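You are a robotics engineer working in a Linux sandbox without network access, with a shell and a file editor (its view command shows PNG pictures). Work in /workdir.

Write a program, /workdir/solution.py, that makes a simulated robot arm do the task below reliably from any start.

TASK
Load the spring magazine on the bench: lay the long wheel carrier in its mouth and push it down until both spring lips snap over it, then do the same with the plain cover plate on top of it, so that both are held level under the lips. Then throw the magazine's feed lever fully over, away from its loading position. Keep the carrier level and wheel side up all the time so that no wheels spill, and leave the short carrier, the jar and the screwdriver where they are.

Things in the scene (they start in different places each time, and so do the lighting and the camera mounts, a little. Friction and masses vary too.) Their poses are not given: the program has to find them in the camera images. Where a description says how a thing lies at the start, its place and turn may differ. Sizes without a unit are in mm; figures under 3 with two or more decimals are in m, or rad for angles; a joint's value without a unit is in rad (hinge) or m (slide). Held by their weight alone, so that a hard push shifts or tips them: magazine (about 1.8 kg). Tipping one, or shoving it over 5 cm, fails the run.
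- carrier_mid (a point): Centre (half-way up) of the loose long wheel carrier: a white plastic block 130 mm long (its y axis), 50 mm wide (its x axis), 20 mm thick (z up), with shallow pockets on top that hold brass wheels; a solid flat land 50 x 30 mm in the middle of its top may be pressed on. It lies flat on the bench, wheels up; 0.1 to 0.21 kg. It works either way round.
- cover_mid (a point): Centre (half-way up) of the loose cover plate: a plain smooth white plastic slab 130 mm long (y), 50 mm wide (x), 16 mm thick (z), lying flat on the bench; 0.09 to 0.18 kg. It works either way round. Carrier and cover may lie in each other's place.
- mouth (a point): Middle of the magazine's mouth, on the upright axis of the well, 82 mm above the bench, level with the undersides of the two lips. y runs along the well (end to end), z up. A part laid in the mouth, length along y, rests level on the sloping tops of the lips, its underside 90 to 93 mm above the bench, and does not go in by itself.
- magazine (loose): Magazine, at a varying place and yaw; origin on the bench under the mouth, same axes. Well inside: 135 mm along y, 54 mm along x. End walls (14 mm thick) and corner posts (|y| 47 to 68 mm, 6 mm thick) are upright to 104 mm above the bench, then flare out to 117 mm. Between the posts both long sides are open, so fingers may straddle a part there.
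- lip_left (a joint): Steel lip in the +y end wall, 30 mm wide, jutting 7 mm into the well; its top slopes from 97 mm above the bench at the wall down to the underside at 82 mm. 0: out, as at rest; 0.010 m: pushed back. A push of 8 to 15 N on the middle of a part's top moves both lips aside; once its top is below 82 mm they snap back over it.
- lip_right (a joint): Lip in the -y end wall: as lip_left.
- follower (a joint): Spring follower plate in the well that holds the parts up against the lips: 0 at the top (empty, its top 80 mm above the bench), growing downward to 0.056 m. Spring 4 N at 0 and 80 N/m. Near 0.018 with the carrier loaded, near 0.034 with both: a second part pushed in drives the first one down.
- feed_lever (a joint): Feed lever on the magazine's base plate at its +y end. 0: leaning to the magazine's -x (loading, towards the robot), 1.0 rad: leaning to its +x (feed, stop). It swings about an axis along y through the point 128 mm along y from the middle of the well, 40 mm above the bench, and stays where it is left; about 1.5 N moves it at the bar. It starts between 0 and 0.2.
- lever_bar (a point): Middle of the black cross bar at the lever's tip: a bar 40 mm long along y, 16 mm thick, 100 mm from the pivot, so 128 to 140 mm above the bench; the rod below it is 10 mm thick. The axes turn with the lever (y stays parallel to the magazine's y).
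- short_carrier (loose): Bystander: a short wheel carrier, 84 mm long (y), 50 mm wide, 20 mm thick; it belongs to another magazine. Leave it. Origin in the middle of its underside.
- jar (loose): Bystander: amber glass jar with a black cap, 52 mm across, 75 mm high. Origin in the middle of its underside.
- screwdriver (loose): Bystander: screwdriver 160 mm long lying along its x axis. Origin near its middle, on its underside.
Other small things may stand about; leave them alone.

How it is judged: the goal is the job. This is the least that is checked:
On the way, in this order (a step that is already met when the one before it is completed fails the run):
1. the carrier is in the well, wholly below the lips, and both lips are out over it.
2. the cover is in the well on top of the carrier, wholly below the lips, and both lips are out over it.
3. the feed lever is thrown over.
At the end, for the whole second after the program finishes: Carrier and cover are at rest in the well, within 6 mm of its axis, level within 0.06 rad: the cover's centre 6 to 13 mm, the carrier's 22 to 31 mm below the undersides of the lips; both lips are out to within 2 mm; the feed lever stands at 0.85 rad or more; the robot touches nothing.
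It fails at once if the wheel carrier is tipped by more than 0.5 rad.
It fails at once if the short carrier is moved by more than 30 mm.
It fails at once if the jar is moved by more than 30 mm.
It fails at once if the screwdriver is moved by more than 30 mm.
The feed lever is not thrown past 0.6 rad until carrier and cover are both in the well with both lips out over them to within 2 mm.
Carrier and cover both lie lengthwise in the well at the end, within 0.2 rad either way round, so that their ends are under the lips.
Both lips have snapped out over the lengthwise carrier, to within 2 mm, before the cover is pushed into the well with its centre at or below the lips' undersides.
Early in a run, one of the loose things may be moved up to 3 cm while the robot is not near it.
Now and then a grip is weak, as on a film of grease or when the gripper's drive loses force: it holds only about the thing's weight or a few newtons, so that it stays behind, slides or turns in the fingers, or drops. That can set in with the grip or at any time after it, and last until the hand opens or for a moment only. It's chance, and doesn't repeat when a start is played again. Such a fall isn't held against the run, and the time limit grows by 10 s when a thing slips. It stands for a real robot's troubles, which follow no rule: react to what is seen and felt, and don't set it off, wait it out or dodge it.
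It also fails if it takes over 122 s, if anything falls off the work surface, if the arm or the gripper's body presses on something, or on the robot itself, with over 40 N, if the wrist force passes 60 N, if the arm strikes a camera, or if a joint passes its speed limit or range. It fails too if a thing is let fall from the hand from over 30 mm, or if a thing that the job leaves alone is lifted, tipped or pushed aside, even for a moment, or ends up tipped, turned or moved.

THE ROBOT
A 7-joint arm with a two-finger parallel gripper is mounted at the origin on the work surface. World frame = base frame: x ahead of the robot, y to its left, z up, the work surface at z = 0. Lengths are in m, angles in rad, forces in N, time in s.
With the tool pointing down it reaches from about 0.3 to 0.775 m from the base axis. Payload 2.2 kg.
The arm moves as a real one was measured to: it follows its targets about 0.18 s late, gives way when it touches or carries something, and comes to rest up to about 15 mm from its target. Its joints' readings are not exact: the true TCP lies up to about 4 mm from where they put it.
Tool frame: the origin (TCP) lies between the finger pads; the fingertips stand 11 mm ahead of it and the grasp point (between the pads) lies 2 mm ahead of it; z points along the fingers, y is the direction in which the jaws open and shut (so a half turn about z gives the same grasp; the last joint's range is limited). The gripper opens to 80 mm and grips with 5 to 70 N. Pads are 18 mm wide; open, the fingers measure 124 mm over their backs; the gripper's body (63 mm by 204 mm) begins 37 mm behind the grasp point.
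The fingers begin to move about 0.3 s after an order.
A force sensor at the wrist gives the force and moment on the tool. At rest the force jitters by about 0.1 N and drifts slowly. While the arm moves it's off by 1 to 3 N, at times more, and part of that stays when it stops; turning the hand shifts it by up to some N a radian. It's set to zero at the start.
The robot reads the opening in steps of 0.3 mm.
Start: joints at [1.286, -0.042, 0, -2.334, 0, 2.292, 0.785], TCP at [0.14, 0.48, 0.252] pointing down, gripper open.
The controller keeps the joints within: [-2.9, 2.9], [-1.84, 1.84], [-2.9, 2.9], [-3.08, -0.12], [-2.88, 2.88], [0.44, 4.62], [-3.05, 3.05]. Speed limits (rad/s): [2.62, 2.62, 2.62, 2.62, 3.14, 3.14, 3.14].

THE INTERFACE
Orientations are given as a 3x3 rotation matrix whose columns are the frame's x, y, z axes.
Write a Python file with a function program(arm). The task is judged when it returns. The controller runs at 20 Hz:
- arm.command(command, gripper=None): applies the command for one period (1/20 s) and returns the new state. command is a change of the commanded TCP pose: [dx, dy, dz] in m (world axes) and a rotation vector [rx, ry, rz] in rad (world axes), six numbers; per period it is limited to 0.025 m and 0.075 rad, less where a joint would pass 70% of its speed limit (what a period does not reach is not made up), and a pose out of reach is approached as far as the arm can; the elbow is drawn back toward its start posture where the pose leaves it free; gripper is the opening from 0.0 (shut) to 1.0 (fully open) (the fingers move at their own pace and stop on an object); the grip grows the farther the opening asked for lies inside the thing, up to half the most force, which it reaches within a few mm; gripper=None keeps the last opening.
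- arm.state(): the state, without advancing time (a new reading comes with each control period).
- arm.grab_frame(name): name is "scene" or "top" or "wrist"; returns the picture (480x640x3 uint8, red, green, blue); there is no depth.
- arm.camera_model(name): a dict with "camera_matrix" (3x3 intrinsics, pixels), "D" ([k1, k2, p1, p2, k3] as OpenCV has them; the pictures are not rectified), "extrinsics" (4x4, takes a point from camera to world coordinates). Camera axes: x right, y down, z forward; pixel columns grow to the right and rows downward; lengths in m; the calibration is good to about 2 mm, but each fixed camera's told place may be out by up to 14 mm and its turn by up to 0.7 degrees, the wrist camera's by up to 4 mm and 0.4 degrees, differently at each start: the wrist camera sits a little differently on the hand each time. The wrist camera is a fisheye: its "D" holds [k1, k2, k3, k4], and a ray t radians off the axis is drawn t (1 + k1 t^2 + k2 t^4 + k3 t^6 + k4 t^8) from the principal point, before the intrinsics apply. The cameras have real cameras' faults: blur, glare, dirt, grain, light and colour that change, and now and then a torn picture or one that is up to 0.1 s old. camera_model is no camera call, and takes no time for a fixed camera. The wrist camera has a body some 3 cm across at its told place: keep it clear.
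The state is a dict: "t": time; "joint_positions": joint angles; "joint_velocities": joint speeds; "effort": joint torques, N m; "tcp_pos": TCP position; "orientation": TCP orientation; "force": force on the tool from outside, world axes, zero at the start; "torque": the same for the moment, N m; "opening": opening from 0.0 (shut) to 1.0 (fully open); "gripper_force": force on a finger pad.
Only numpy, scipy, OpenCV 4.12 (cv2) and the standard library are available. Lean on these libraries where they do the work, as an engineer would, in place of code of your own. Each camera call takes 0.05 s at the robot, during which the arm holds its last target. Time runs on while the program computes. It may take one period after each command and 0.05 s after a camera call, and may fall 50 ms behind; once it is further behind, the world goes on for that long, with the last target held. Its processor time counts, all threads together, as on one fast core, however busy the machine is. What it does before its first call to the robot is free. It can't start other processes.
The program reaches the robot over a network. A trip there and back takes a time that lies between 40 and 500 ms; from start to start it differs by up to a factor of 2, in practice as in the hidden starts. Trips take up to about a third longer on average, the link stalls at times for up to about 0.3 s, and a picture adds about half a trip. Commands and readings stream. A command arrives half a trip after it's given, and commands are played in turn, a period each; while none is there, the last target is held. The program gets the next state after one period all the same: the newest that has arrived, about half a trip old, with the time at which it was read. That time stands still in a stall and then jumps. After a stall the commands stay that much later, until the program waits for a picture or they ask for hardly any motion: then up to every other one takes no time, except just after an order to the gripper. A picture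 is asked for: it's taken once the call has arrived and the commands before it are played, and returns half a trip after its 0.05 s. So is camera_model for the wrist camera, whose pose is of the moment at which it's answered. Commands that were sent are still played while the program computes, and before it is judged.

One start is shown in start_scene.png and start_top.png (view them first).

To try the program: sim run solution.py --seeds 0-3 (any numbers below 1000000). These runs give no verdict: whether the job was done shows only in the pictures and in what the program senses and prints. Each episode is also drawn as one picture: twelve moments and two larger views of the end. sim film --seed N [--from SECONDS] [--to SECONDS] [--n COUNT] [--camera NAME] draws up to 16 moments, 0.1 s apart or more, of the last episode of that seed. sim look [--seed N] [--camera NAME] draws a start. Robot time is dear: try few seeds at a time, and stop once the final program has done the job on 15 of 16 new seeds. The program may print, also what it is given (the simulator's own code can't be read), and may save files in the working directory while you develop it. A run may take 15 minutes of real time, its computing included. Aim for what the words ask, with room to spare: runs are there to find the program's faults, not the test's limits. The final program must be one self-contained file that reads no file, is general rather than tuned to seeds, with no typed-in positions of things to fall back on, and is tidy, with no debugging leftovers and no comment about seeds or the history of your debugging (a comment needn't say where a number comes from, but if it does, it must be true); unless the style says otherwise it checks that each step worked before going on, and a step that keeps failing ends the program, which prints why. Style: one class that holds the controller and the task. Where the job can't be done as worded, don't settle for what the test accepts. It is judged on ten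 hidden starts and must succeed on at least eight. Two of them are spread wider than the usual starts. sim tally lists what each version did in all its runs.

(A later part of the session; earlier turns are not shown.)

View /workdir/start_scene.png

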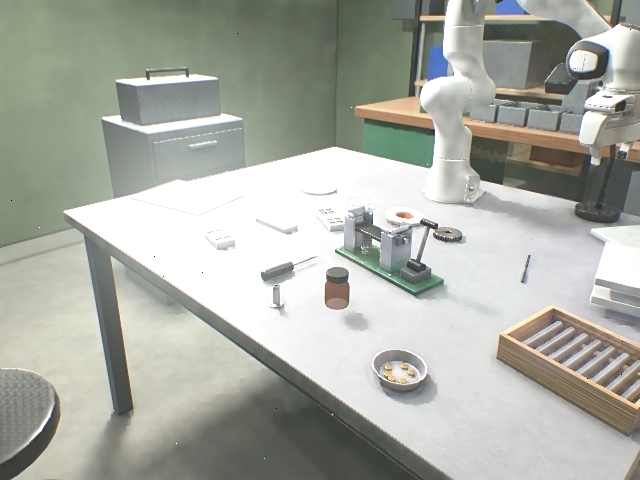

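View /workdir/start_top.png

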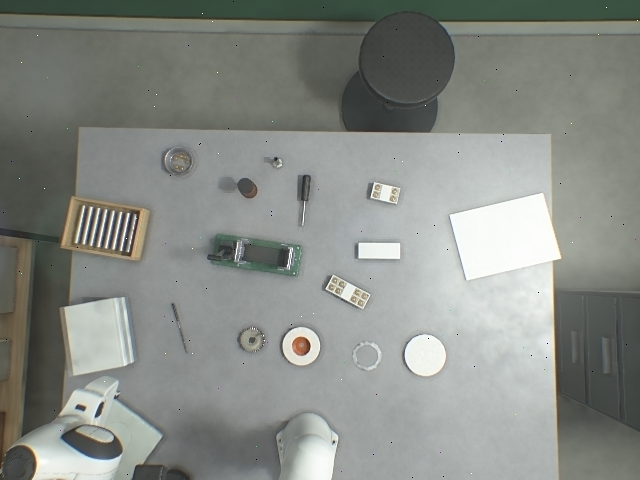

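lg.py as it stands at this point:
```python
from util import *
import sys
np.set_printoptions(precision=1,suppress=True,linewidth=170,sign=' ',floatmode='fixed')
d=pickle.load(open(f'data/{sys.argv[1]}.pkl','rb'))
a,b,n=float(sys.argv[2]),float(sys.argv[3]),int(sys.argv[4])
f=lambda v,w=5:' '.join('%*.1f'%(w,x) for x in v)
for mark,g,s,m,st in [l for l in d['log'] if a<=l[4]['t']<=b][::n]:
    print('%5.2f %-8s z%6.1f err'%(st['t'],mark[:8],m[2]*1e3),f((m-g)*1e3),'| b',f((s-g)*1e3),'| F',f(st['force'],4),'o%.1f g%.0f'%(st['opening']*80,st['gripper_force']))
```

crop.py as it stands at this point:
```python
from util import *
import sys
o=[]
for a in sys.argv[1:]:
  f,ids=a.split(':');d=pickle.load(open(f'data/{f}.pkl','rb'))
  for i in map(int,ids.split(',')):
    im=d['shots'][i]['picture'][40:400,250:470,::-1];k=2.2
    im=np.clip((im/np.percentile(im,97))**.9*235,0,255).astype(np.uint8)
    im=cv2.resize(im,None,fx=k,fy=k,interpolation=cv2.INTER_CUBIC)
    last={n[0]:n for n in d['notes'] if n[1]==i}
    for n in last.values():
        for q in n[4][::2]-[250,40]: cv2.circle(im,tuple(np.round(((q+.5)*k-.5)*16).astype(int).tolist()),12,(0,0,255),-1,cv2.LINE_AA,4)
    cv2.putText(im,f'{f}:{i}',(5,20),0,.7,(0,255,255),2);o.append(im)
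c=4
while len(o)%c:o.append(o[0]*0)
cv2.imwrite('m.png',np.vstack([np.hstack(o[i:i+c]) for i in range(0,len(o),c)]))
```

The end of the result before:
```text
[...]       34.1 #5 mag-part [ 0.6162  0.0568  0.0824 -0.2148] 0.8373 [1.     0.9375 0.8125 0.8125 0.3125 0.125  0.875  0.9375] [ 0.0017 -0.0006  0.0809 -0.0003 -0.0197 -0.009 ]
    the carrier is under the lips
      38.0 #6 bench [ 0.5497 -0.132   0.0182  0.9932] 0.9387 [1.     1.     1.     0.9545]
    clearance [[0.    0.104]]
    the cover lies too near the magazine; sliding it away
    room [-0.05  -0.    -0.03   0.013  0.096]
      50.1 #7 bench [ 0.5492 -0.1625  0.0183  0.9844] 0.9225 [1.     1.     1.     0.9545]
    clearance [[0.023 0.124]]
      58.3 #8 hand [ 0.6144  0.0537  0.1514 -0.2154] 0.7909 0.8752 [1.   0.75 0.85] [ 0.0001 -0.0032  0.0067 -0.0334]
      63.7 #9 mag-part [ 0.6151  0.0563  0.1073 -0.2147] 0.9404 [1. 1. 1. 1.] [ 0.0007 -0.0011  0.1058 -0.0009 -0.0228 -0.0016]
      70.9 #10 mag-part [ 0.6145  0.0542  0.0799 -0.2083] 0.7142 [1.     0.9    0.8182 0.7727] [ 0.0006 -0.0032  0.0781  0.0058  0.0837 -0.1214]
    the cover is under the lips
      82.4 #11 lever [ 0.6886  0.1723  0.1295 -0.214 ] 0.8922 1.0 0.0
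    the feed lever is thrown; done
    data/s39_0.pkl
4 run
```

```bash
cd /workdir; grep -E "^seed|magazine \[" o.txt | cut -c1-150 | head -32; python3 lg.py s31_0 14.4 26 4; python3 lg.py s31_0 37.5 50 8; python3 lg.py s31_0 65.3 70 4; python3 lg.py s72_0 56.3 61 4; python3 crop.py s31_0:2,3,9,12 s45_0:10,12 s72_0:8,11
```

View /workdir/m.png

```text
seed 31: ran (117.86 s, 1.4 s of it while the program computed)
       3.6 #0 survey magazine [ 0.58    0.091   0.     -0.1571] 0.6774
      14.4 #2 magazine [ 0.5772  0.1018  0.0013 -0.1696] 0.5917 [0.913  1.     0.6667 1.    ] [-0.0029  0.0102 -0.0125  0.0013]
      20.4 #3 magazine [ 0.5768  0.1024  0.002  -0.169 ] 0.6396 [0.7826 1.     0.875  1.    ] [-0.0005  0.0005  0.0005  0.0006]
      26.8 #4 magazine [ 0.5768  0.1023  0.0022 -0.168 ] 0.6516 [0.8261 1.     0.875  1.    ] [-0.0001 -0.0001  0.001   0.0003]
      33.9 #5 magazine [ 0.5768  0.1021  0.0025 -0.1678] 0.6539 [0.8261 1.     0.7917 1.    ] [-0.     -0.0002  0.0002  0.0002]
      59.5 #8 magazine [ 0.578   0.1079  0.002  -0.1603] 0.6138 [0.8696 1.     0.625  1.    ] [-0.0007  0.0059  0.0075 -0.0005]
      65.3 #9 magazine [ 0.578   0.1079  0.0021 -0.1603] 0.6435 [0.8261 1.     0.8333 1.    ] [-0.0001 -0.0001  0.      0.0001]
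      71.4 #10 magazine [ 0.578   0.1079  0.0021 -0.1595] 0.6499 [0.8261 1.     0.7917 1.    ] [-0.0001  0.      0.0008 -0.    ]
      92.1 #12 magazine [ 0.578   0.1076  0.0022 -0.1597] 0.651 [0.8261 1.     0.875  1.    ] [-0.     -0.0003 -0.0002  0.0001]
      98.5 #13 magazine [ 0.578   0.1074  0.0022 -0.1603] 0.6569 [0.8261 1.     0.875  1.    ] [ 0.0001 -0.0001 -0.0006  0.0001]
     105.5 #14 magazine [ 0.578   0.1076  0.0021 -0.1599] 0.6592 [0.8261 1.     0.8333 1.    ] [-0.0001  0.0002  0.0005 -0.0002]
seed 45: ran (94.43 s, 1.03 s of it while the program computed)
       4.0 #0 survey magazine [ 0.496  -0.017   0.      0.1047] 0.4811
       7.5 #1 magazine [ 0.4973 -0.0076  0.0005  0.1235] 0.3803 [0.6522 1.     0.7083 0.12  ] [-0.0001  0.0092  0.0188  0.0005]
      30.3 #4 magazine [ 0.4978 -0.0079  0.0011  0.1306] 0.392 [0.7826 1.     0.6667 0.    ] [-0.0005 -0.0004  0.0072  0.0007]
      36.1 #5 magazine [ 0.4982 -0.0077  0.0012  0.1339] 0.3761 [0.5652 1.     0.625  0.    ] [0.0001 0.0001 0.0032 0.    ]
      43.1 #6 magazine [ 0.4973 -0.008   0.0017  0.1282] 0.4026 [0.8261 1.     0.625  0.96  ] [-0.0002 -0.0001 -0.0056  0.0005]
      55.0 #8 magazine [ 0.4976 -0.0084  0.0013  0.1287] 0.3813 [0.7391 1.     0.75   0.    ] [ 0.0002 -0.0005  0.0005 -0.0003]
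      60.8 #9 magazine [ 0.4978 -0.008   0.0025  0.1329] 0.3663 [0.7391 1.     0.625  0.    ] [-0.0003  0.0004  0.0042  0.0011]
      67.8 #10 magazine [ 0.4976 -0.0082  0.002   0.1299] 0.4134 [0.8696 1.     0.625  1.    ] [ 0.0002 -0.0001 -0.003  -0.0004]
      75.3 #11 magazine [ 0.4974 -0.008   0.002   0.1282] 0.4056 [0.8696 1.     0.625  1.    ] [ 0.      0.0002 -0.0017 -0.0001]
      82.8 #12 magazine [ 0.4975 -0.0078  0.0015  0.1282] 0.4164 [0.8696 1.     0.625  1.    ] [ 0.0001  0.0002 -0.     -0.0005]
seed 72: ran (87.58 s, 1.03 s of it while the program computed)
       4.0 #0 survey magazine [ 0.595   0.037   0.     -0.2618] 0.7165
       7.2 #1 magazine [ 0.5916  0.0452  0.0002 -0.287 ] 0.5639 [0.6522 1.     0.625  1.    ] [-0.0021  0.007  -0.0252  0.0002]
      31.6 #4 magazine [ 0.5914  0.0453  0.0004 -0.2886] 0.5956 [0.6957 1.     0.5    1.    ] [-0.0001  0.     -0.0016  0.0002]
      37.7 #5 magazine [ 0.5913  0.0453  0.0007 -0.2881] 0.5895 [0.6957 1.     0.5417 1.    ] [-0.0001 -0.0001  0.0005  0.0003]
      44.9 #6 magazine [ 0.5914  0.0455  0.0005 -0.2886] 0.5933 [0.6522 1.     0.5    1.    ] [ 0.0001  0.0002 -0.0005 -0.0002]
      56.3 #8 magazine [ 0.5913  0.0452  0.0005 -0.2887] 0.5904 [0.6522 1.     0.5    1.    ] [-0.     -0.0002 -0.0001 -0.0001]
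      61.7 #9 magazine [ 0.5915  0.0456  0.0004 -0.289 ] 0.5899 [0.6957 1.     0.5    1.    ] [ 0.0002  0.0004 -0.0003 -0.0001]
      67.0 #10 magazine [ 0.5915  0.0454  0.0005 -0.2879] 0.5905 [0.6957 1.     0.5    1.    ] [-0.0001 -0.0002  0.0011  0.0002]
14.65 lay_in_m z 151.4 err  -0.7  -1.0  -1.0 -10.5  -9.6  -1.9 | b   2.5   0.0   2.6   5.3   7.8   3.1 | F -0.1  0.6 -1.8 o49.4 g35
14.84 lay_in_m z 151.4 err   0.9  -7.6   8.7  -3.3 -31.3  -1.9 | b  -0.2  -0.6  -1.2  10.5  19.3  -2.6 | F -0.1  0.7 -2.0 o49.4 g35
15.05 lay_in_m z 151.1 err   1.9 -11.5  15.0   1.1 -40.3   0.3 | b  -0.7  -0.7  -1.5  10.9  20.1  -3.2 | F  0.1  0.1 -1.6 o49.4 g35
15.25 lay_in_m z 144.3 err   2.5  -7.6   8.2  -3.2 -15.8   0.2 | b  -0.7  -0.7  -1.5  10.8  20.0  -3.7 | F -0.7 -0.4 -1.6 o49.4 g35
15.43 lay_in_m z 135.1 err   1.2  -3.5  -1.1  -5.3  -2.2   2.3 | b  -2.4   1.2   0.9   4.3  11.7  -8.7 | F -0.0  0.1 -2.5 o49.4 g35
15.66 lay_in_m z 132.9 err   1.0  -1.5  -3.3  -4.7   1.7   2.4 | b  -5.2   0.8   5.8  -0.4  -2.9  -7.2 | F -0.8 -0.1 -2.1 o49.4 g35
15.86 lay_in_m z 132.9 err   1.0   0.5  -3.2  -0.5  -0.3  -0.0 | b  -5.5  -0.2   6.4   2.3  -4.8  -3.4 | F -0.2 -0.4 -2.4 o49.4 g35
16.02 lay_in_m z 133.8 err   1.1   1.5   0.2   2.5  -3.5  -2.8 | b  -5.0  -1.8   6.1  10.9  11.8  -2.6 | F -0.2  0.1 -1.8 o49.4 g35
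16.24 lay_in_m z 135.1 err   1.7   0.8   7.8   2.5  -5.9  -5.8 | b  -1.2  -0.8  -0.9  10.5  18.8  -4.5 | F -0.3  0.2 -1.9 o49.4 g35
16.45 lay_in_m z 134.1 err   0.9  -0.5  15.2  -3.4  -2.8  -2.3 | b  -0.8  -0.9  -1.5  12.0  16.4  -5.6 | F -0.4 -0.2 -1.9 o49.4 g35
16.64 lay_in_m z 129.0 err   0.0  -0.7  18.4  -4.8   1.6   0.2 | b   1.2  -0.1  -1.6  11.6  -4.8 -11.1 | F  0.5 -0.6 -1.9 o49.4 g35
16.82 lay_in_m z 119.8 err  -0.1  -1.3  15.6  -4.9   2.2   1.2 | b   5.5   1.4  -1.6  -4.0 -11.6  -9.1 | F -2.6  0.4  1.6 o49.4 g35
17.04 lay_in_m z 117.4 err  -0.3  -1.0  15.7  -1.8  -4.3  -0.9 | b   6.5   1.1  -1.6   9.8  -1.3  -5.2 | F -6.0 -1.1  7.6 o49.4 g35
17.25 lay_in_m z 116.9 err  -0.5  -0.9  15.3   0.4  -9.6  -2.2 | b   6.6   0.5  -1.5  10.3  16.2   0.7 | F -6.4 -1.0  9.5 o49.4 g35
17.45 lay_in_m z 116.9 err  -0.5  -0.8  15.2   0.6  -9.9  -2.3 | b   6.6   0.5  -1.5  10.0  17.8   1.3 | F -6.6 -1.2  9.7 o49.4 g35
17.64 lay_in_m z 116.9 err  -0.5  -0.8  15.2  -1.1  -8.8  -1.9 | b   6.6   0.5  -1.5  10.0  17.9   1.4 | F -6.1 -1.5  9.7 o49.4 g35
17.85 lay_in_m z 116.9 err  -0.5  -0.8  15.2  -1.2  -7.8  -1.5 | b   6.6   0.5  -1.5  10.0  17.9   1.3 | F -5.6 -1.6  9.8 o49.4 g35
18.03 lay_in_m z 116.9 err  -0.5  -0.8  15.3  -1.3  -7.1  -1.3 | b   6.6   0.5  -1.5  10.0  17.9   1.3 | F -5.8 -1.6  9.6 o49.4 g35
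18.21 lay_in_m z 116.9 err  -0.5  -0.8  15.2  -1.3  -6.5  -1.1 | b   6.6   0.5  -1.5  10.0  17.8   1.2 | F -5.6 -1.4  9.7 o49.4 g35
18.46 lay_in_m z 116.9 err  -0.5  -0.8  15.3  -1.1  -5.4  -0.8 | b   6.6   0.4  -1.5  10.9  16.5   0.8 | F -5.9 -1.3  9.7 o49.4 g35
18.65 lay_in_m z 116.9 err  -0.5  -0.8  13.2  -1.2  -3.4  -0.6 | b   6.6   0.4  -1.5  13.0  13.0  -0.5 | F -6.1 -1.1  9.9 o49.4 g35
18.82 lay_in_m z 116.9 err  -0.5  -0.7  -0.1  -1.1   6.1  -0.6 | b   6.0   1.7  -1.0  -7.0 -11.0  -0.5 | F -5.9 -0.9  9.8 o49.4 g35
19.03 lay_in_m z 117.0 err  -0.4  -0.4 -18.5  -0.9  19.0  -0.8 | b   2.3   1.0   6.1  -9.7 -17.2  -0.2 | F -6.6 -0.6  9.3 o49.4 g35
19.25 lay_in_m z 118.2 err  -0.4   0.1 -32.2   0.2  20.8  -0.2 | b   2.1   1.0   6.5  -9.9 -17.5  -0.3 | F -1.3 -0.7 -2.4 o49.4 g35
19.46 look     z 130.0 err   1.4   2.2 -24.4  -0.2  15.6   1.9 | b  -0.1   0.6   6.6 -10.1 -17.2  -2.3 | F -0.5 -0.1 -2.6 o49.4 g35
19.62 look     z 145.4 err   2.3   2.7  -9.0  -0.4   8.5   0.5 | b  -5.3  -0.3   6.4 -10.5 -16.1  -6.9 | F  0.1 -0.3 -2.0 o49.4 g35
19.83 look     z 155.1 err   2.4   2.4   0.8  -1.4   4.9  -2.7 | b  -0.2   0.0   3.1  -1.3  -1.3  -3.2 | F  0.1 -0.0 -2.0 o49.4 g35
20.04 look     z 155.0 err   2.1   2.0   0.7  -2.2   3.5  -2.7 | b   0.5   0.1   2.6  -0.1   0.7  -2.6 | F -0.3  0.2 -2.3 o49.4 g35
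20.74 lay_in_m z 155.0 err   2.3   1.2   9.4  -2.6 -19.8  -2.7 | b  -0.9  -0.9  -0.8  10.5  17.7  -4.4 | F -0.0  0.2 -1.9 o49.4 g35
20.93 lay_in_m z 154.5 err   2.2   0.4  17.5  -3.0 -42.9  -2.2 | b  -0.6  -0.8  -1.6  10.9  19.5  -3.9 | F -0.1  0.6 -1.7 o49.4 g35
21.12 lay_in_m z 146.7 err   1.0  -0.5   9.6  -5.4 -25.9  -2.4 | b  -0.6  -0.8  -1.6  10.8  19.5  -4.1 | F  0.3  0.7 -2.2 o49.4 g35
21.33 lay_in_m z 135.0 err   0.6  -2.0  -2.0  -5.9  -9.2   0.8 | b  -0.7  -0.8  -1.6  10.5  19.0  -4.9 | F -0.1 -0.1 -2.7 o49.4 g35
21.52 lay_in_m z 133.3 err   0.9  -2.0  -3.7  -5.1  -6.9   0.5 | b  -4.9  -1.6   5.7  10.3  16.9   0.3 | F -0.2  0.0 -1.5 o49.4 g35
21.73 lay_in_m z 133.5 err   1.0  -1.5  -3.6  -4.3  -6.3  -0.3 | b  -5.5  -1.3   6.4  11.2  17.2   2.9 | F -0.4  0.3 -2.0 o49.4 g35
21.93 lay_in_m z 135.0 err   1.5  -1.4  -2.0  -4.2  -5.5  -2.8 | b  -5.7  -1.2   6.4  11.7  17.8   3.1 | F -0.7  0.0 -1.8 o49.4 g35
22.12 lay_in_m z 136.0 err   1.8  -1.2  -1.1  -4.3  -4.7  -4.2 | b  -5.7  -1.1   6.4  11.7  17.8   3.1 | F -0.5  0.4 -1.8 o49.4 g35
22.33 lay_in_m z 136.0 err   1.8  -1.0  -1.0  -4.1  -4.2  -4.1 | b  -6.0  -0.9   6.4  12.5  18.7   3.8 | F -0.1 -0.1 -1.6 o49.4 g35
22.51 lay_in_m z 136.0 err   1.8  -1.0  -0.4  -4.0  -4.0  -4.1 | b  -6.1  -0.9   6.3  12.8  19.1   3.7 | F -0.4  0.2 -2.1 o49.4 g35
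22.71 lay_in_m z 136.0 err   1.7  -0.8   4.4  -3.4  -3.2  -3.9 | b  -2.1  -0.4  -0.2  12.5  19.8  -3.9 | F -0.1 -0.0 -2.0 o49.4 g35
22.93 lay_in_m z 135.7 err   1.3  -0.7  11.6  -2.9  -3.0  -2.9 | b  -1.2  -0.5  -1.5  12.6  18.3  -5.4 | F -0.1 -0.1 -1.6 o49.4 g35
23.12 lay_in_m z 132.6 err  -0.1  -1.0  17.1  -3.1  -3.8  -0.9 | b  -0.1  -0.5  -1.6  12.0  17.9  -4.8 | F  0.1 -0.1 -1.8 o49.4 g35
23.32 lay_in_m z 124.0 err  -0.2  -1.1  16.1  -3.4  -4.0  -1.1 | b   4.7   0.3  -1.5  11.5  17.1  -0.9 | F  0.0  0.4 -2.1 o49.4 g35
23.51 lay_in_m z 114.9 err  -0.6  -1.3  11.7  -3.8  -4.7   0.4 | b   6.4   0.5  -1.5  11.3  16.6   0.2 | F -0.9 -0.2 -1.7 o49.4 g35
23.73 lay_in_m z 106.3 err  -1.4  -1.2   3.8  -3.7  -5.4   2.9 | b   6.5   0.5  -1.6  11.2  16.2   0.1 | F -0.3  1.9 -0.3 o49.4 g35
23.92 release  z 104.6 err  -0.8  -0.0   2.1  -2.3  -4.3   1.7 | b   6.1   0.4  -1.7  11.9  15.2  -0.6 | F -1.4  0.5  1.5 o49.4 g35
24.13 release  z 104.6 err  -0.8   0.0   2.1  -2.3  -4.2   1.6 | b   5.8   0.3  -1.7  12.0  15.1  -0.9 | F -1.7  0.6  1.7 o49.4 g35
24.33 release  z 104.6 err  -0.8   0.0   2.1  -2.3  -4.2   1.6 | b   5.7   0.3  -1.7  12.0  15.1  -1.0 | F -0.3  0.4  0.4 o50.2 g0
24.52 inspect  z 104.3 err  -0.5  -0.1   0.9  -2.7  -3.8   0.1 | b   5.3   0.2  -2.9  12.0  14.6   0.0 | F -0.3  0.3  0.4 o65.4 g0
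24.74 inspect  z 104.0 err  -0.4  -0.2 -15.6  -2.8  -3.7  -0.1 | b  -3.8  -1.5   3.7  12.3  11.3   5.5 | F -0.3  0.1  0.5 o68.0 g0
24.94 inspect  z 104.2 err  -0.3  -0.1 -38.5  -2.7  -3.6  -0.5 | b  -5.7  -1.8   4.1  12.9  10.3   4.7 | F -0.3 -0.1 -0.1 o68.0 g0
25.11 inspect  z 112.6 err   1.0   0.1 -42.3  -2.3   7.0  -5.3 | b  -5.9  -1.0   4.1  -1.9  -5.1   0.5 | F -0.2 -0.2 -1.7 o68.0 g0
25.29 inspect  z 134.9 err   1.6   1.0 -20.0  -0.8  44.8  -8.2 | b   0.6   0.8   4.1  -9.4 -16.8   2.6 | F -0.3 -0.2 -0.1 o68.0 g0
25.54 inspect  z 157.3 err   0.1   0.8   2.3   1.6  39.2  -7.2 | b   3.1   1.2   0.9 -10.1 -18.4   5.3 | F -0.2  0.1  0.8 o68.0 g0
25.74 inspect  z 158.0 err  -2.0   1.4   3.0   1.2  11.9  -2.4 | b   4.9   1.6  -2.2 -10.3 -19.6   7.3 | F -0.2  0.5 -0.2 o68.0 g0
25.94 inspect  z 157.6 err  -1.9   2.2   2.7  -0.8   5.7  -0.7 | b   5.3   1.1  -2.6  -7.5 -18.2   5.0 | F -0.2  0.1 -0.2 o68.5 g0
37.64 make_roo z 115.3 err  -0.4   0.9  -5.6  -6.3   0.4  -0.5 | b   0.7  -1.0   2.1   8.6   4.1  -0.1 | F -0.3  0.1 -0.3 o68.0 g0
38.02 make_roo z 118.1 err   0.3   0.8 -45.9  -6.4  -1.3  -1.0 | b  -5.2  -0.7   4.1  16.5   2.9  -3.1 | F -0.3  0.1 -0.5 o68.0 g0
38.43 make_roo z 163.5 err   4.3 -17.9 -21.5  -8.1  -6.6  -2.3 | b  -5.7   3.3   3.8  -9.4  -2.5   8.5 | F -0.2 -0.6  0.5 o68.0 g0
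38.83 make_roo z 187.4 err   6.3 -14.2  27.6  -1.6  -5.9  -4.2 | b  -1.3   2.5  -3.5  -9.4 -11.5  11.5 | F  0.3 -1.0  0.3 o68.0 g0
39.23 make_roo z 160.9 err  -0.1   3.8  40.8  -1.9  -1.9  -1.8 | b  -1.4  -2.3  -4.5  14.5  -9.0   3.7 | F -0.9  0.3  0.1 o68.0 g0
39.62 grasp    z 115.7 err  -1.0   2.5  27.0  -5.1   2.4  -1.0 | b   5.4  -3.6  -4.2  19.3  -2.1   2.9 | F -0.6  0.1 -0.3 o68.0 g0
40.01 grasp    z  92.4 err  -2.0   2.0  43.4  -6.9   2.8  -2.3 | b   5.6  -2.3  -4.4  22.8  -4.0   7.4 | F -0.9  0.2 -0.0 o68.0 g0
40.42 grasp    z  62.9 err   0.6  -7.5  13.9 -14.0 -10.3  -1.8 | b   5.8   0.7  -4.6   5.0  -3.3   3.4 | F -2.6 -10.6 12.5 o68.0 g0
40.84 grasp    z  48.2 err  -1.7  -8.0  -0.8 -15.3   1.0   3.1 | b   2.0   1.4   0.6   5.1  -0.9   1.0 | F -1.5 -4.2  0.4 o68.0 g0
41.23 grasp    z  48.1 err  -1.7  -8.0  -0.9 -15.3   1.0   3.1 | b   0.4   1.6   2.7   5.1  -1.6   0.8 | F -1.6 -4.4  0.4 o68.0 g0
41.61 grasp    z  48.2 err  -1.7  -8.0  -0.8 -15.3   1.0   3.1 | b   0.4   1.6   2.8   5.1  -1.6   0.7 | F -1.3 -4.3  0.4 o68.0 g0
42.03 grasp    z  48.2 err  -1.7  -8.0  -0.8 -15.3   1.0   3.1 | b   0.4   1.6   2.8   5.1  -1.7   0.7 | F -1.4 -4.4  0.5 o68.0 g0
42.44 grasp    z  48.2 err  -1.7  -8.0  -0.8 -15.3   1.0   3.1 | b   0.4   1.6   2.7   5.1  -1.7   0.8 | F -1.5 -4.2  0.5 o68.0 g0
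42.83 grasp    z  48.2 err  -1.7  -8.0   5.4 -15.3   1.0   3.1 | b   5.3   1.0  -4.4   4.5  -2.5   0.6 | F -1.4 -4.3  0.8 o68.0 g0
43.23 grasp    z  44.6 err  -1.8  -8.0  23.2 -15.3  -0.4   2.4 | b   5.7   1.1  -4.9   2.3  -3.1   1.6 | F -1.1 -4.4  1.5 o68.0 g0
43.64 grasp    z  22.4 err  -2.5  -7.7   8.4 -15.1   0.5   2.2 | b   5.6   1.2  -5.0   0.9  -3.7   2.0 | F -0.8 -4.5  1.5 o68.0 g0
44.01 grasp    z  15.0 err  -2.1  -7.7   1.0 -15.2   1.4   2.4 | b   5.5   1.2  -5.1   0.7  -4.0   1.8 | F -1.5 -4.7  1.4 o68.0 g0
44.43 grasp    z  14.8 err  -2.0  -7.7   0.8 -15.1   1.3   2.3 | b   5.4   1.2  -5.1   0.8  -3.0   2.2 | F -1.5 -4.6  1.2 o68.0 g0
44.83 grasp    z  14.8 err  -2.0  -7.7   0.8 -15.1   1.3   2.3 | b   5.4   1.2  -5.1   0.7  -3.0   2.2 | F -1.4 -4.8  1.2 o68.0 g0
45.23 grasp    z  14.8 err  -2.0  -7.7   0.8 -15.1   1.3   2.3 | b   5.4   1.2  -5.1   0.8  -3.0   2.2 | F -1.4 -4.8  1.2 o68.0 g0
45.61 grasp    z  14.8 err  -2.0  -7.7   0.8 -15.0   1.2   2.3 | b   5.4   1.2  -5.1   0.9  -3.0   2.2 | F -1.1 -4.4  0.7 o65.4 g0
46.03 make_roo z  14.8 err  -0.2  -4.4   0.8 -13.2   0.9   2.2 | b   0.1   1.0  -3.5  15.8  -6.4  -2.1 | F -1.0 -4.3  0.8 o49.4 g35
46.42 make_roo z  14.8 err   8.6  10.5   0.8 -12.8  -0.5   1.7 | b  -4.9  -0.4   4.1  17.5  -8.8  -8.7 | F -0.8 -2.3  1.8 o49.4 g35
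46.83 make_roo z  14.8 err  14.9  22.3   0.8  -3.8  -5.4  -0.2 | b  -5.0  -0.3   4.1  14.0  -7.8 -11.6 | F  0.1  1.5  1.0 o49.4 g35
47.23 make_roo z  14.8 err  10.8  13.7   0.8  -6.0  -4.7   0.1 | b  -5.0  -0.1   4.2  14.9  -8.7 -10.3 | F  0.3 -0.0  2.0 o49.4 g35
47.62 make_roo z  14.8 err   3.5   2.2   0.8  -4.9  -4.7   0.2 | b  -5.0   0.1   4.5  15.3  -5.5  -8.5 | F  0.5  0.2  1.3 o49.4 g35
48.02 release  z  14.8 err   2.4   0.9   0.8  -3.8  -5.1   0.1 | b  -4.8   0.1   3.6  15.0   3.1  -6.4 | F  0.2  0.7  1.2 o49.4 g35
48.43 release  z  14.4 err   1.8   1.0   0.4  -3.4  -4.0   0.4 | b  -4.8   0.1   3.5  14.9   3.2  -6.4 | F -0.7  0.1 -0.2 o61.8 g0
48.83 make_roo z  14.3 err   1.5   1.1 -34.6  -3.1  -3.5   0.5 | b  -5.3   0.2   5.2  14.0   4.9  -6.7 | F -0.6  0.0 -0.1 o68.0 g0
49.22 make_roo z  42.6 err   5.8  -0.1 -68.6  -3.3  -6.2   0.5 | b  -5.4   0.3   5.1  11.6   5.2  -9.1 | F -1.0 -0.2 -1.1 o68.0 g0
49.61 find_on_ z 110.3 err   7.2  -1.1 -16.9  -4.3  -8.8   1.6 | b  -5.8   0.6   4.4   9.6   4.7 -13.2 | F -0.9 -0.1  0.7 o68.0 g0
65.53 lay_in_m z 156.6 err  -0.1  -0.9   2.4  -0.7  -1.4  -4.8 | b   3.2   0.4   1.2   5.2   4.7   3.8 | F -0.6 -0.5 -1.8 o49.4 g35
65.73 lay_in_m z 156.6 err  -0.1  -1.4  13.2  -0.7  -2.3  -4.8 | b   6.2   0.9  -0.9   9.8  13.1   0.9 | F -0.3 -0.2 -2.0 o49.4 g35
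65.93 lay_in_m z 154.1 err  -0.8  -1.8  15.5  -0.7  -4.1  -1.1 | b   3.9   0.5  -1.3   9.9  15.5  -0.9 | F -0.2  0.3 -1.0 o49.4 g35
66.12 lay_in_m z 143.8 err  -0.9  -1.7   5.2  -0.5  -5.0   1.4 | b   5.3   0.7  -1.2   9.8  15.3   0.3 | F -0.7 -0.4 -1.0 o49.4 g35
66.34 lay_in_m z 135.8 err  -0.9  -1.5  -2.8  -0.2  -5.3   2.4 | b   4.1   0.3   2.9   9.7  14.8   1.8 | F -0.5 -0.4 -1.7 o49.4 g35
66.53 lay_in_m z 135.9 err  -0.6  -1.5  -2.7  -0.2  -5.1   1.8 | b   2.1   0.1   6.2   9.6  14.0   5.8 | F -0.4 -0.1 -1.5 o49.4 g35
66.73 lay_in_m z 136.7 err   0.4  -1.3  -0.4  -0.2  -4.3  -0.3 | b  -2.2  -0.7   5.9   9.6  16.7  -1.7 | F -0.2 -0.3 -1.4 o49.4 g35
66.92 lay_in_m z 137.2 err   0.9  -1.2   5.7  -0.2  -3.9  -1.4 | b  -0.8  -0.5  -1.0   9.6  17.7  -4.8 | F -0.5 -0.2 -1.6 o49.4 g35
67.12 lay_in_m z 137.3 err   0.9  -1.2  13.8  -0.2  -3.9  -1.6 | b  -0.7  -0.6  -1.6   9.6  17.6  -4.8 | F -0.2 -0.1 -1.6 o49.4 g35
67.33 lay_in_m z 133.6 err   1.0  -1.2  18.6  -0.2  -3.1  -3.6 | b  -0.7  -0.6  -1.6   9.4  17.5  -4.8 | F -0.1 -0.0 -1.0 o49.4 g35
67.53 lay_in_m z 124.1 err   0.8  -1.2  16.1  -0.1  -3.4  -3.0 | b  -0.0  -0.6  -1.6   9.3  17.4  -4.2 | F -0.0 -0.5 -1.7 o49.4 g35
67.73 lay_in_m z 115.7 err  -0.1  -1.0  11.5   0.6  -3.8  -1.3 | b   3.6   0.0  -1.5   9.3  16.2  -1.4 | F -5.4 -0.5  6.8 o49.4 g35
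67.93 lay_in_m z 115.8 err  -0.1  -0.9  11.7   0.6  -3.7  -1.5 | b   6.4   0.6  -1.5   8.9  15.0   0.7 | F -5.2 -1.0  7.2 o49.4 g35
68.13 lay_in_m z 115.7 err  -0.1  -0.9  11.6   0.6  -3.7  -1.5 | b   6.6   0.6  -1.5   8.8  14.9   0.9 | F -5.4 -0.9  7.0 o49.4 g35
68.33 lay_in_m z 115.7 err  -0.1  -0.9  11.7   0.6  -3.7  -1.5 | b   6.6   0.6  -1.5   8.8  14.9   0.9 | F -5.4 -1.1  7.3 o49.4 g35
68.51 lay_in_m z 115.8 err  -0.1  -0.9  11.7   0.6  -3.7  -1.5 | b   6.6   0.6  -1.5   8.7  14.9   0.9 | F -5.3 -1.1  7.4 o49.4 g35
68.73 lay_in_m z 115.8 err  -0.1  -0.9  11.7   0.6  -3.7  -1.5 | b   6.6   0.6  -1.5   8.8  14.9   0.9 | F -5.3 -1.3  7.3 o49.4 g35
68.93 lay_in_m z 115.7 err  -0.1  -0.9  11.7   0.6  -3.7  -1.5 | b   6.6   0.6  -1.5   8.8  14.9   0.9 | F -5.5 -1.2  7.5 o49.4 g35
69.12 lay_in_m z 115.7 err  -0.1  -0.9  11.7   0.6  -3.7  -1.5 | b   6.6   0.6  -1.5   8.9  14.9   0.9 | F -5.4 -1.0  7.2 o49.4 g35
69.34 lay_in_m z 115.7 err  -0.1  -0.9  11.6   0.6  -3.7  -1.5 | b   6.6   0.6  -1.5   8.8  14.9   0.9 | F -5.3 -1.1  7.2 o49.4 g35
69.53 lay_in_m z 115.7 err  -0.0  -0.8   3.9   0.6  -3.5  -1.5 | b   6.3   0.5  -1.5   8.9  14.7   0.5 | F -5.4 -1.2  7.3 o49.4 g35
69.65 lay_in_m z 115.7 err  -0.0  -0.5 -13.1   0.6  -3.0  -1.5 | b  -0.6  -0.8   5.7   9.2  11.9   6.1 | F -5.2 -1.0  7.2 o49.4 g35
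69.92 lay_in_m z 115.9 err   0.1  -0.3 -30.4   0.6  -2.4  -1.7 | b  -4.5  -1.6   6.5   9.6  11.6   3.7 | F -5.1 -0.9  4.4 o49.4 g35
56.43 lay_in_m z 152.4 err   1.4   0.4  -0.4   1.1  -6.2  -6.3 | b  -2.6  -0.5   4.4   5.3   9.1   1.2 | F -0.1  0.1 -1.2 o49.4 g35
56.64 lay_in_m z 152.3 err   1.2  -0.4  10.1   1.2  -7.7  -6.3 | b  -0.9  -0.8  -1.1  10.5  19.0  -2.6 | F -0.2  0.1 -1.2 o49.4 g35
56.85 lay_in_m z 152.3 err   1.1  -0.7  14.3   1.2  -8.3  -6.3 | b  -0.7  -0.8  -1.6  10.8  19.7  -3.2 | F  0.1  0.2 -1.4 o49.4 g35
57.05 lay_in_m z 149.9 err   0.4  -1.1  15.5  -1.8  -7.5  -3.6 | b  -0.7  -0.8  -1.6  10.8  19.8  -3.3 | F  0.3 -0.1 -1.2 o49.4 g35
57.25 lay_in_m z 139.3 err   0.1  -1.5  12.0  -4.2  -6.8  -2.1 | b  -0.7  -0.8  -1.6  10.7  19.7  -3.4 | F -0.2  0.1 -1.7 o49.4 g35
57.44 lay_in_m z 133.9 err   0.1  -1.5  15.1  -4.2  -6.9  -1.4 | b  -0.8  -0.8  -1.6  10.6  19.7  -3.5 | F -0.4  0.0 -1.3 o49.4 g35
57.64 lay_in_m z 130.5 err   0.4  -1.3  19.7  -4.2  -6.0  -2.5 | b  -0.8  -0.8  -1.6  10.5  19.7  -3.5 | F -0.7  0.1 -1.2 o49.4 g35
57.79 lay_in_m z 125.5 err   0.4  -1.3  20.3  -4.2  -5.6  -2.7 | b  -0.7  -0.8  -1.6  10.5  19.6  -3.5 | F  0.0  0.3 -1.5 o49.4 g35
58.02 lay_in_m z 117.4 err   0.8  -1.2  13.7  -4.1  -4.4  -4.5 | b   2.6  -0.5  -1.5  10.3  18.4  -1.0 | F -4.7 -0.6  7.0 o49.4 g35
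58.22 lay_in_m z 117.3 err   0.8  -1.2  13.6  -4.1  -3.7  -4.6 | b   3.9  -0.4  -1.5  10.3  18.0  -0.1 | F -5.7 -0.2  9.6 o49.4 g35
58.44 lay_in_m z 117.3 err   0.8  -1.2  13.6  -4.2  -3.1  -4.8 | b   5.1  -0.3  -1.5  10.7  17.0   0.5 | F -6.6 -0.8 11.0 o49.4 g35
58.62 lay_in_m z 117.3 err   0.8  -1.2  13.6  -4.3  -2.8  -4.7 | b   5.2  -0.3  -1.5  11.1  16.3   0.3 | F -6.7 -0.6 10.8 o49.4 g35
58.83 lay_in_m z 117.3 err   0.8  -1.2  13.6  -4.3  -2.6  -4.6 | b   5.2  -0.4  -1.5  11.5  15.7   0.1 | F -6.5 -0.8 11.0 o49.4 g35
59.05 lay_in_m z 117.3 err   0.8  -1.2  13.6  -4.3  -2.5  -4.6 | b   5.2  -0.4  -1.5  11.8  15.3  -0.0 | F -6.7 -0.7 11.2 o49.4 g35
59.25 lay_in_m z 117.3 err   0.8  -1.2  13.6  -4.4  -2.4  -4.5 | b   5.2  -0.4  -1.5  11.9  15.1  -0.1 | F -6.8 -0.7 11.0 o49.4 g35
59.42 lay_in_m z 117.3 err   0.8  -1.2  13.6  -4.4  -2.3  -4.5 | b   5.2  -0.4  -1.5  12.0  14.9  -0.2 | F -6.8 -0.8 11.0 o49.4 g35
59.65 lay_in_m z 117.3 err   0.8  -1.1  11.4  -4.4  -2.0  -4.5 | b   5.0  -0.4  -1.5  12.3  14.5  -0.6 | F -6.7 -0.7 11.1 o49.4 g35
59.83 lay_in_m z 117.3 err   0.9  -0.8  -2.3  -4.4  -1.3  -4.4 | b   0.2  -0.8   2.7  13.3  11.3   3.4 | F -6.7 -0.9 11.2 o49.4 g35
60.04 lay_in_m z 117.3 err   1.0  -0.3 -20.6  -4.5  -0.4  -4.3 | b  -4.8  -1.4   6.3  14.9   8.8   2.6 | F -6.5 -0.6 11.3 o49.4 g35
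60.22 lay_in_m z 117.5 err   1.2   0.1 -33.9  -4.5   0.4  -4.8 | b  -5.3  -1.6   6.5  16.0   6.0   1.4 | F -5.0 -0.5  5.2 o49.4 g35
60.44 look     z 123.0 err   1.3   0.4 -30.5  -4.1   0.8  -4.6 | b  -5.3  -1.9   6.5  16.3   5.0   1.0 | F  0.6  0.5 -2.3 o49.4 g35
60.65 look     z 141.3 err   1.5   0.5 -12.1  -4.2   2.0  -6.5 | b  -1.8  -1.6   6.6  16.4   3.9   3.4 | F  0.5  0.5 -1.5 o49.4 g35
60.84 look     z 154.2 err   1.3   0.6   0.7  -4.1   3.1  -8.3 | b   0.4  -0.2   3.1   2.0   1.3  -1.6 | F -0.1  0.3 -0.3 o49.4 g35
```

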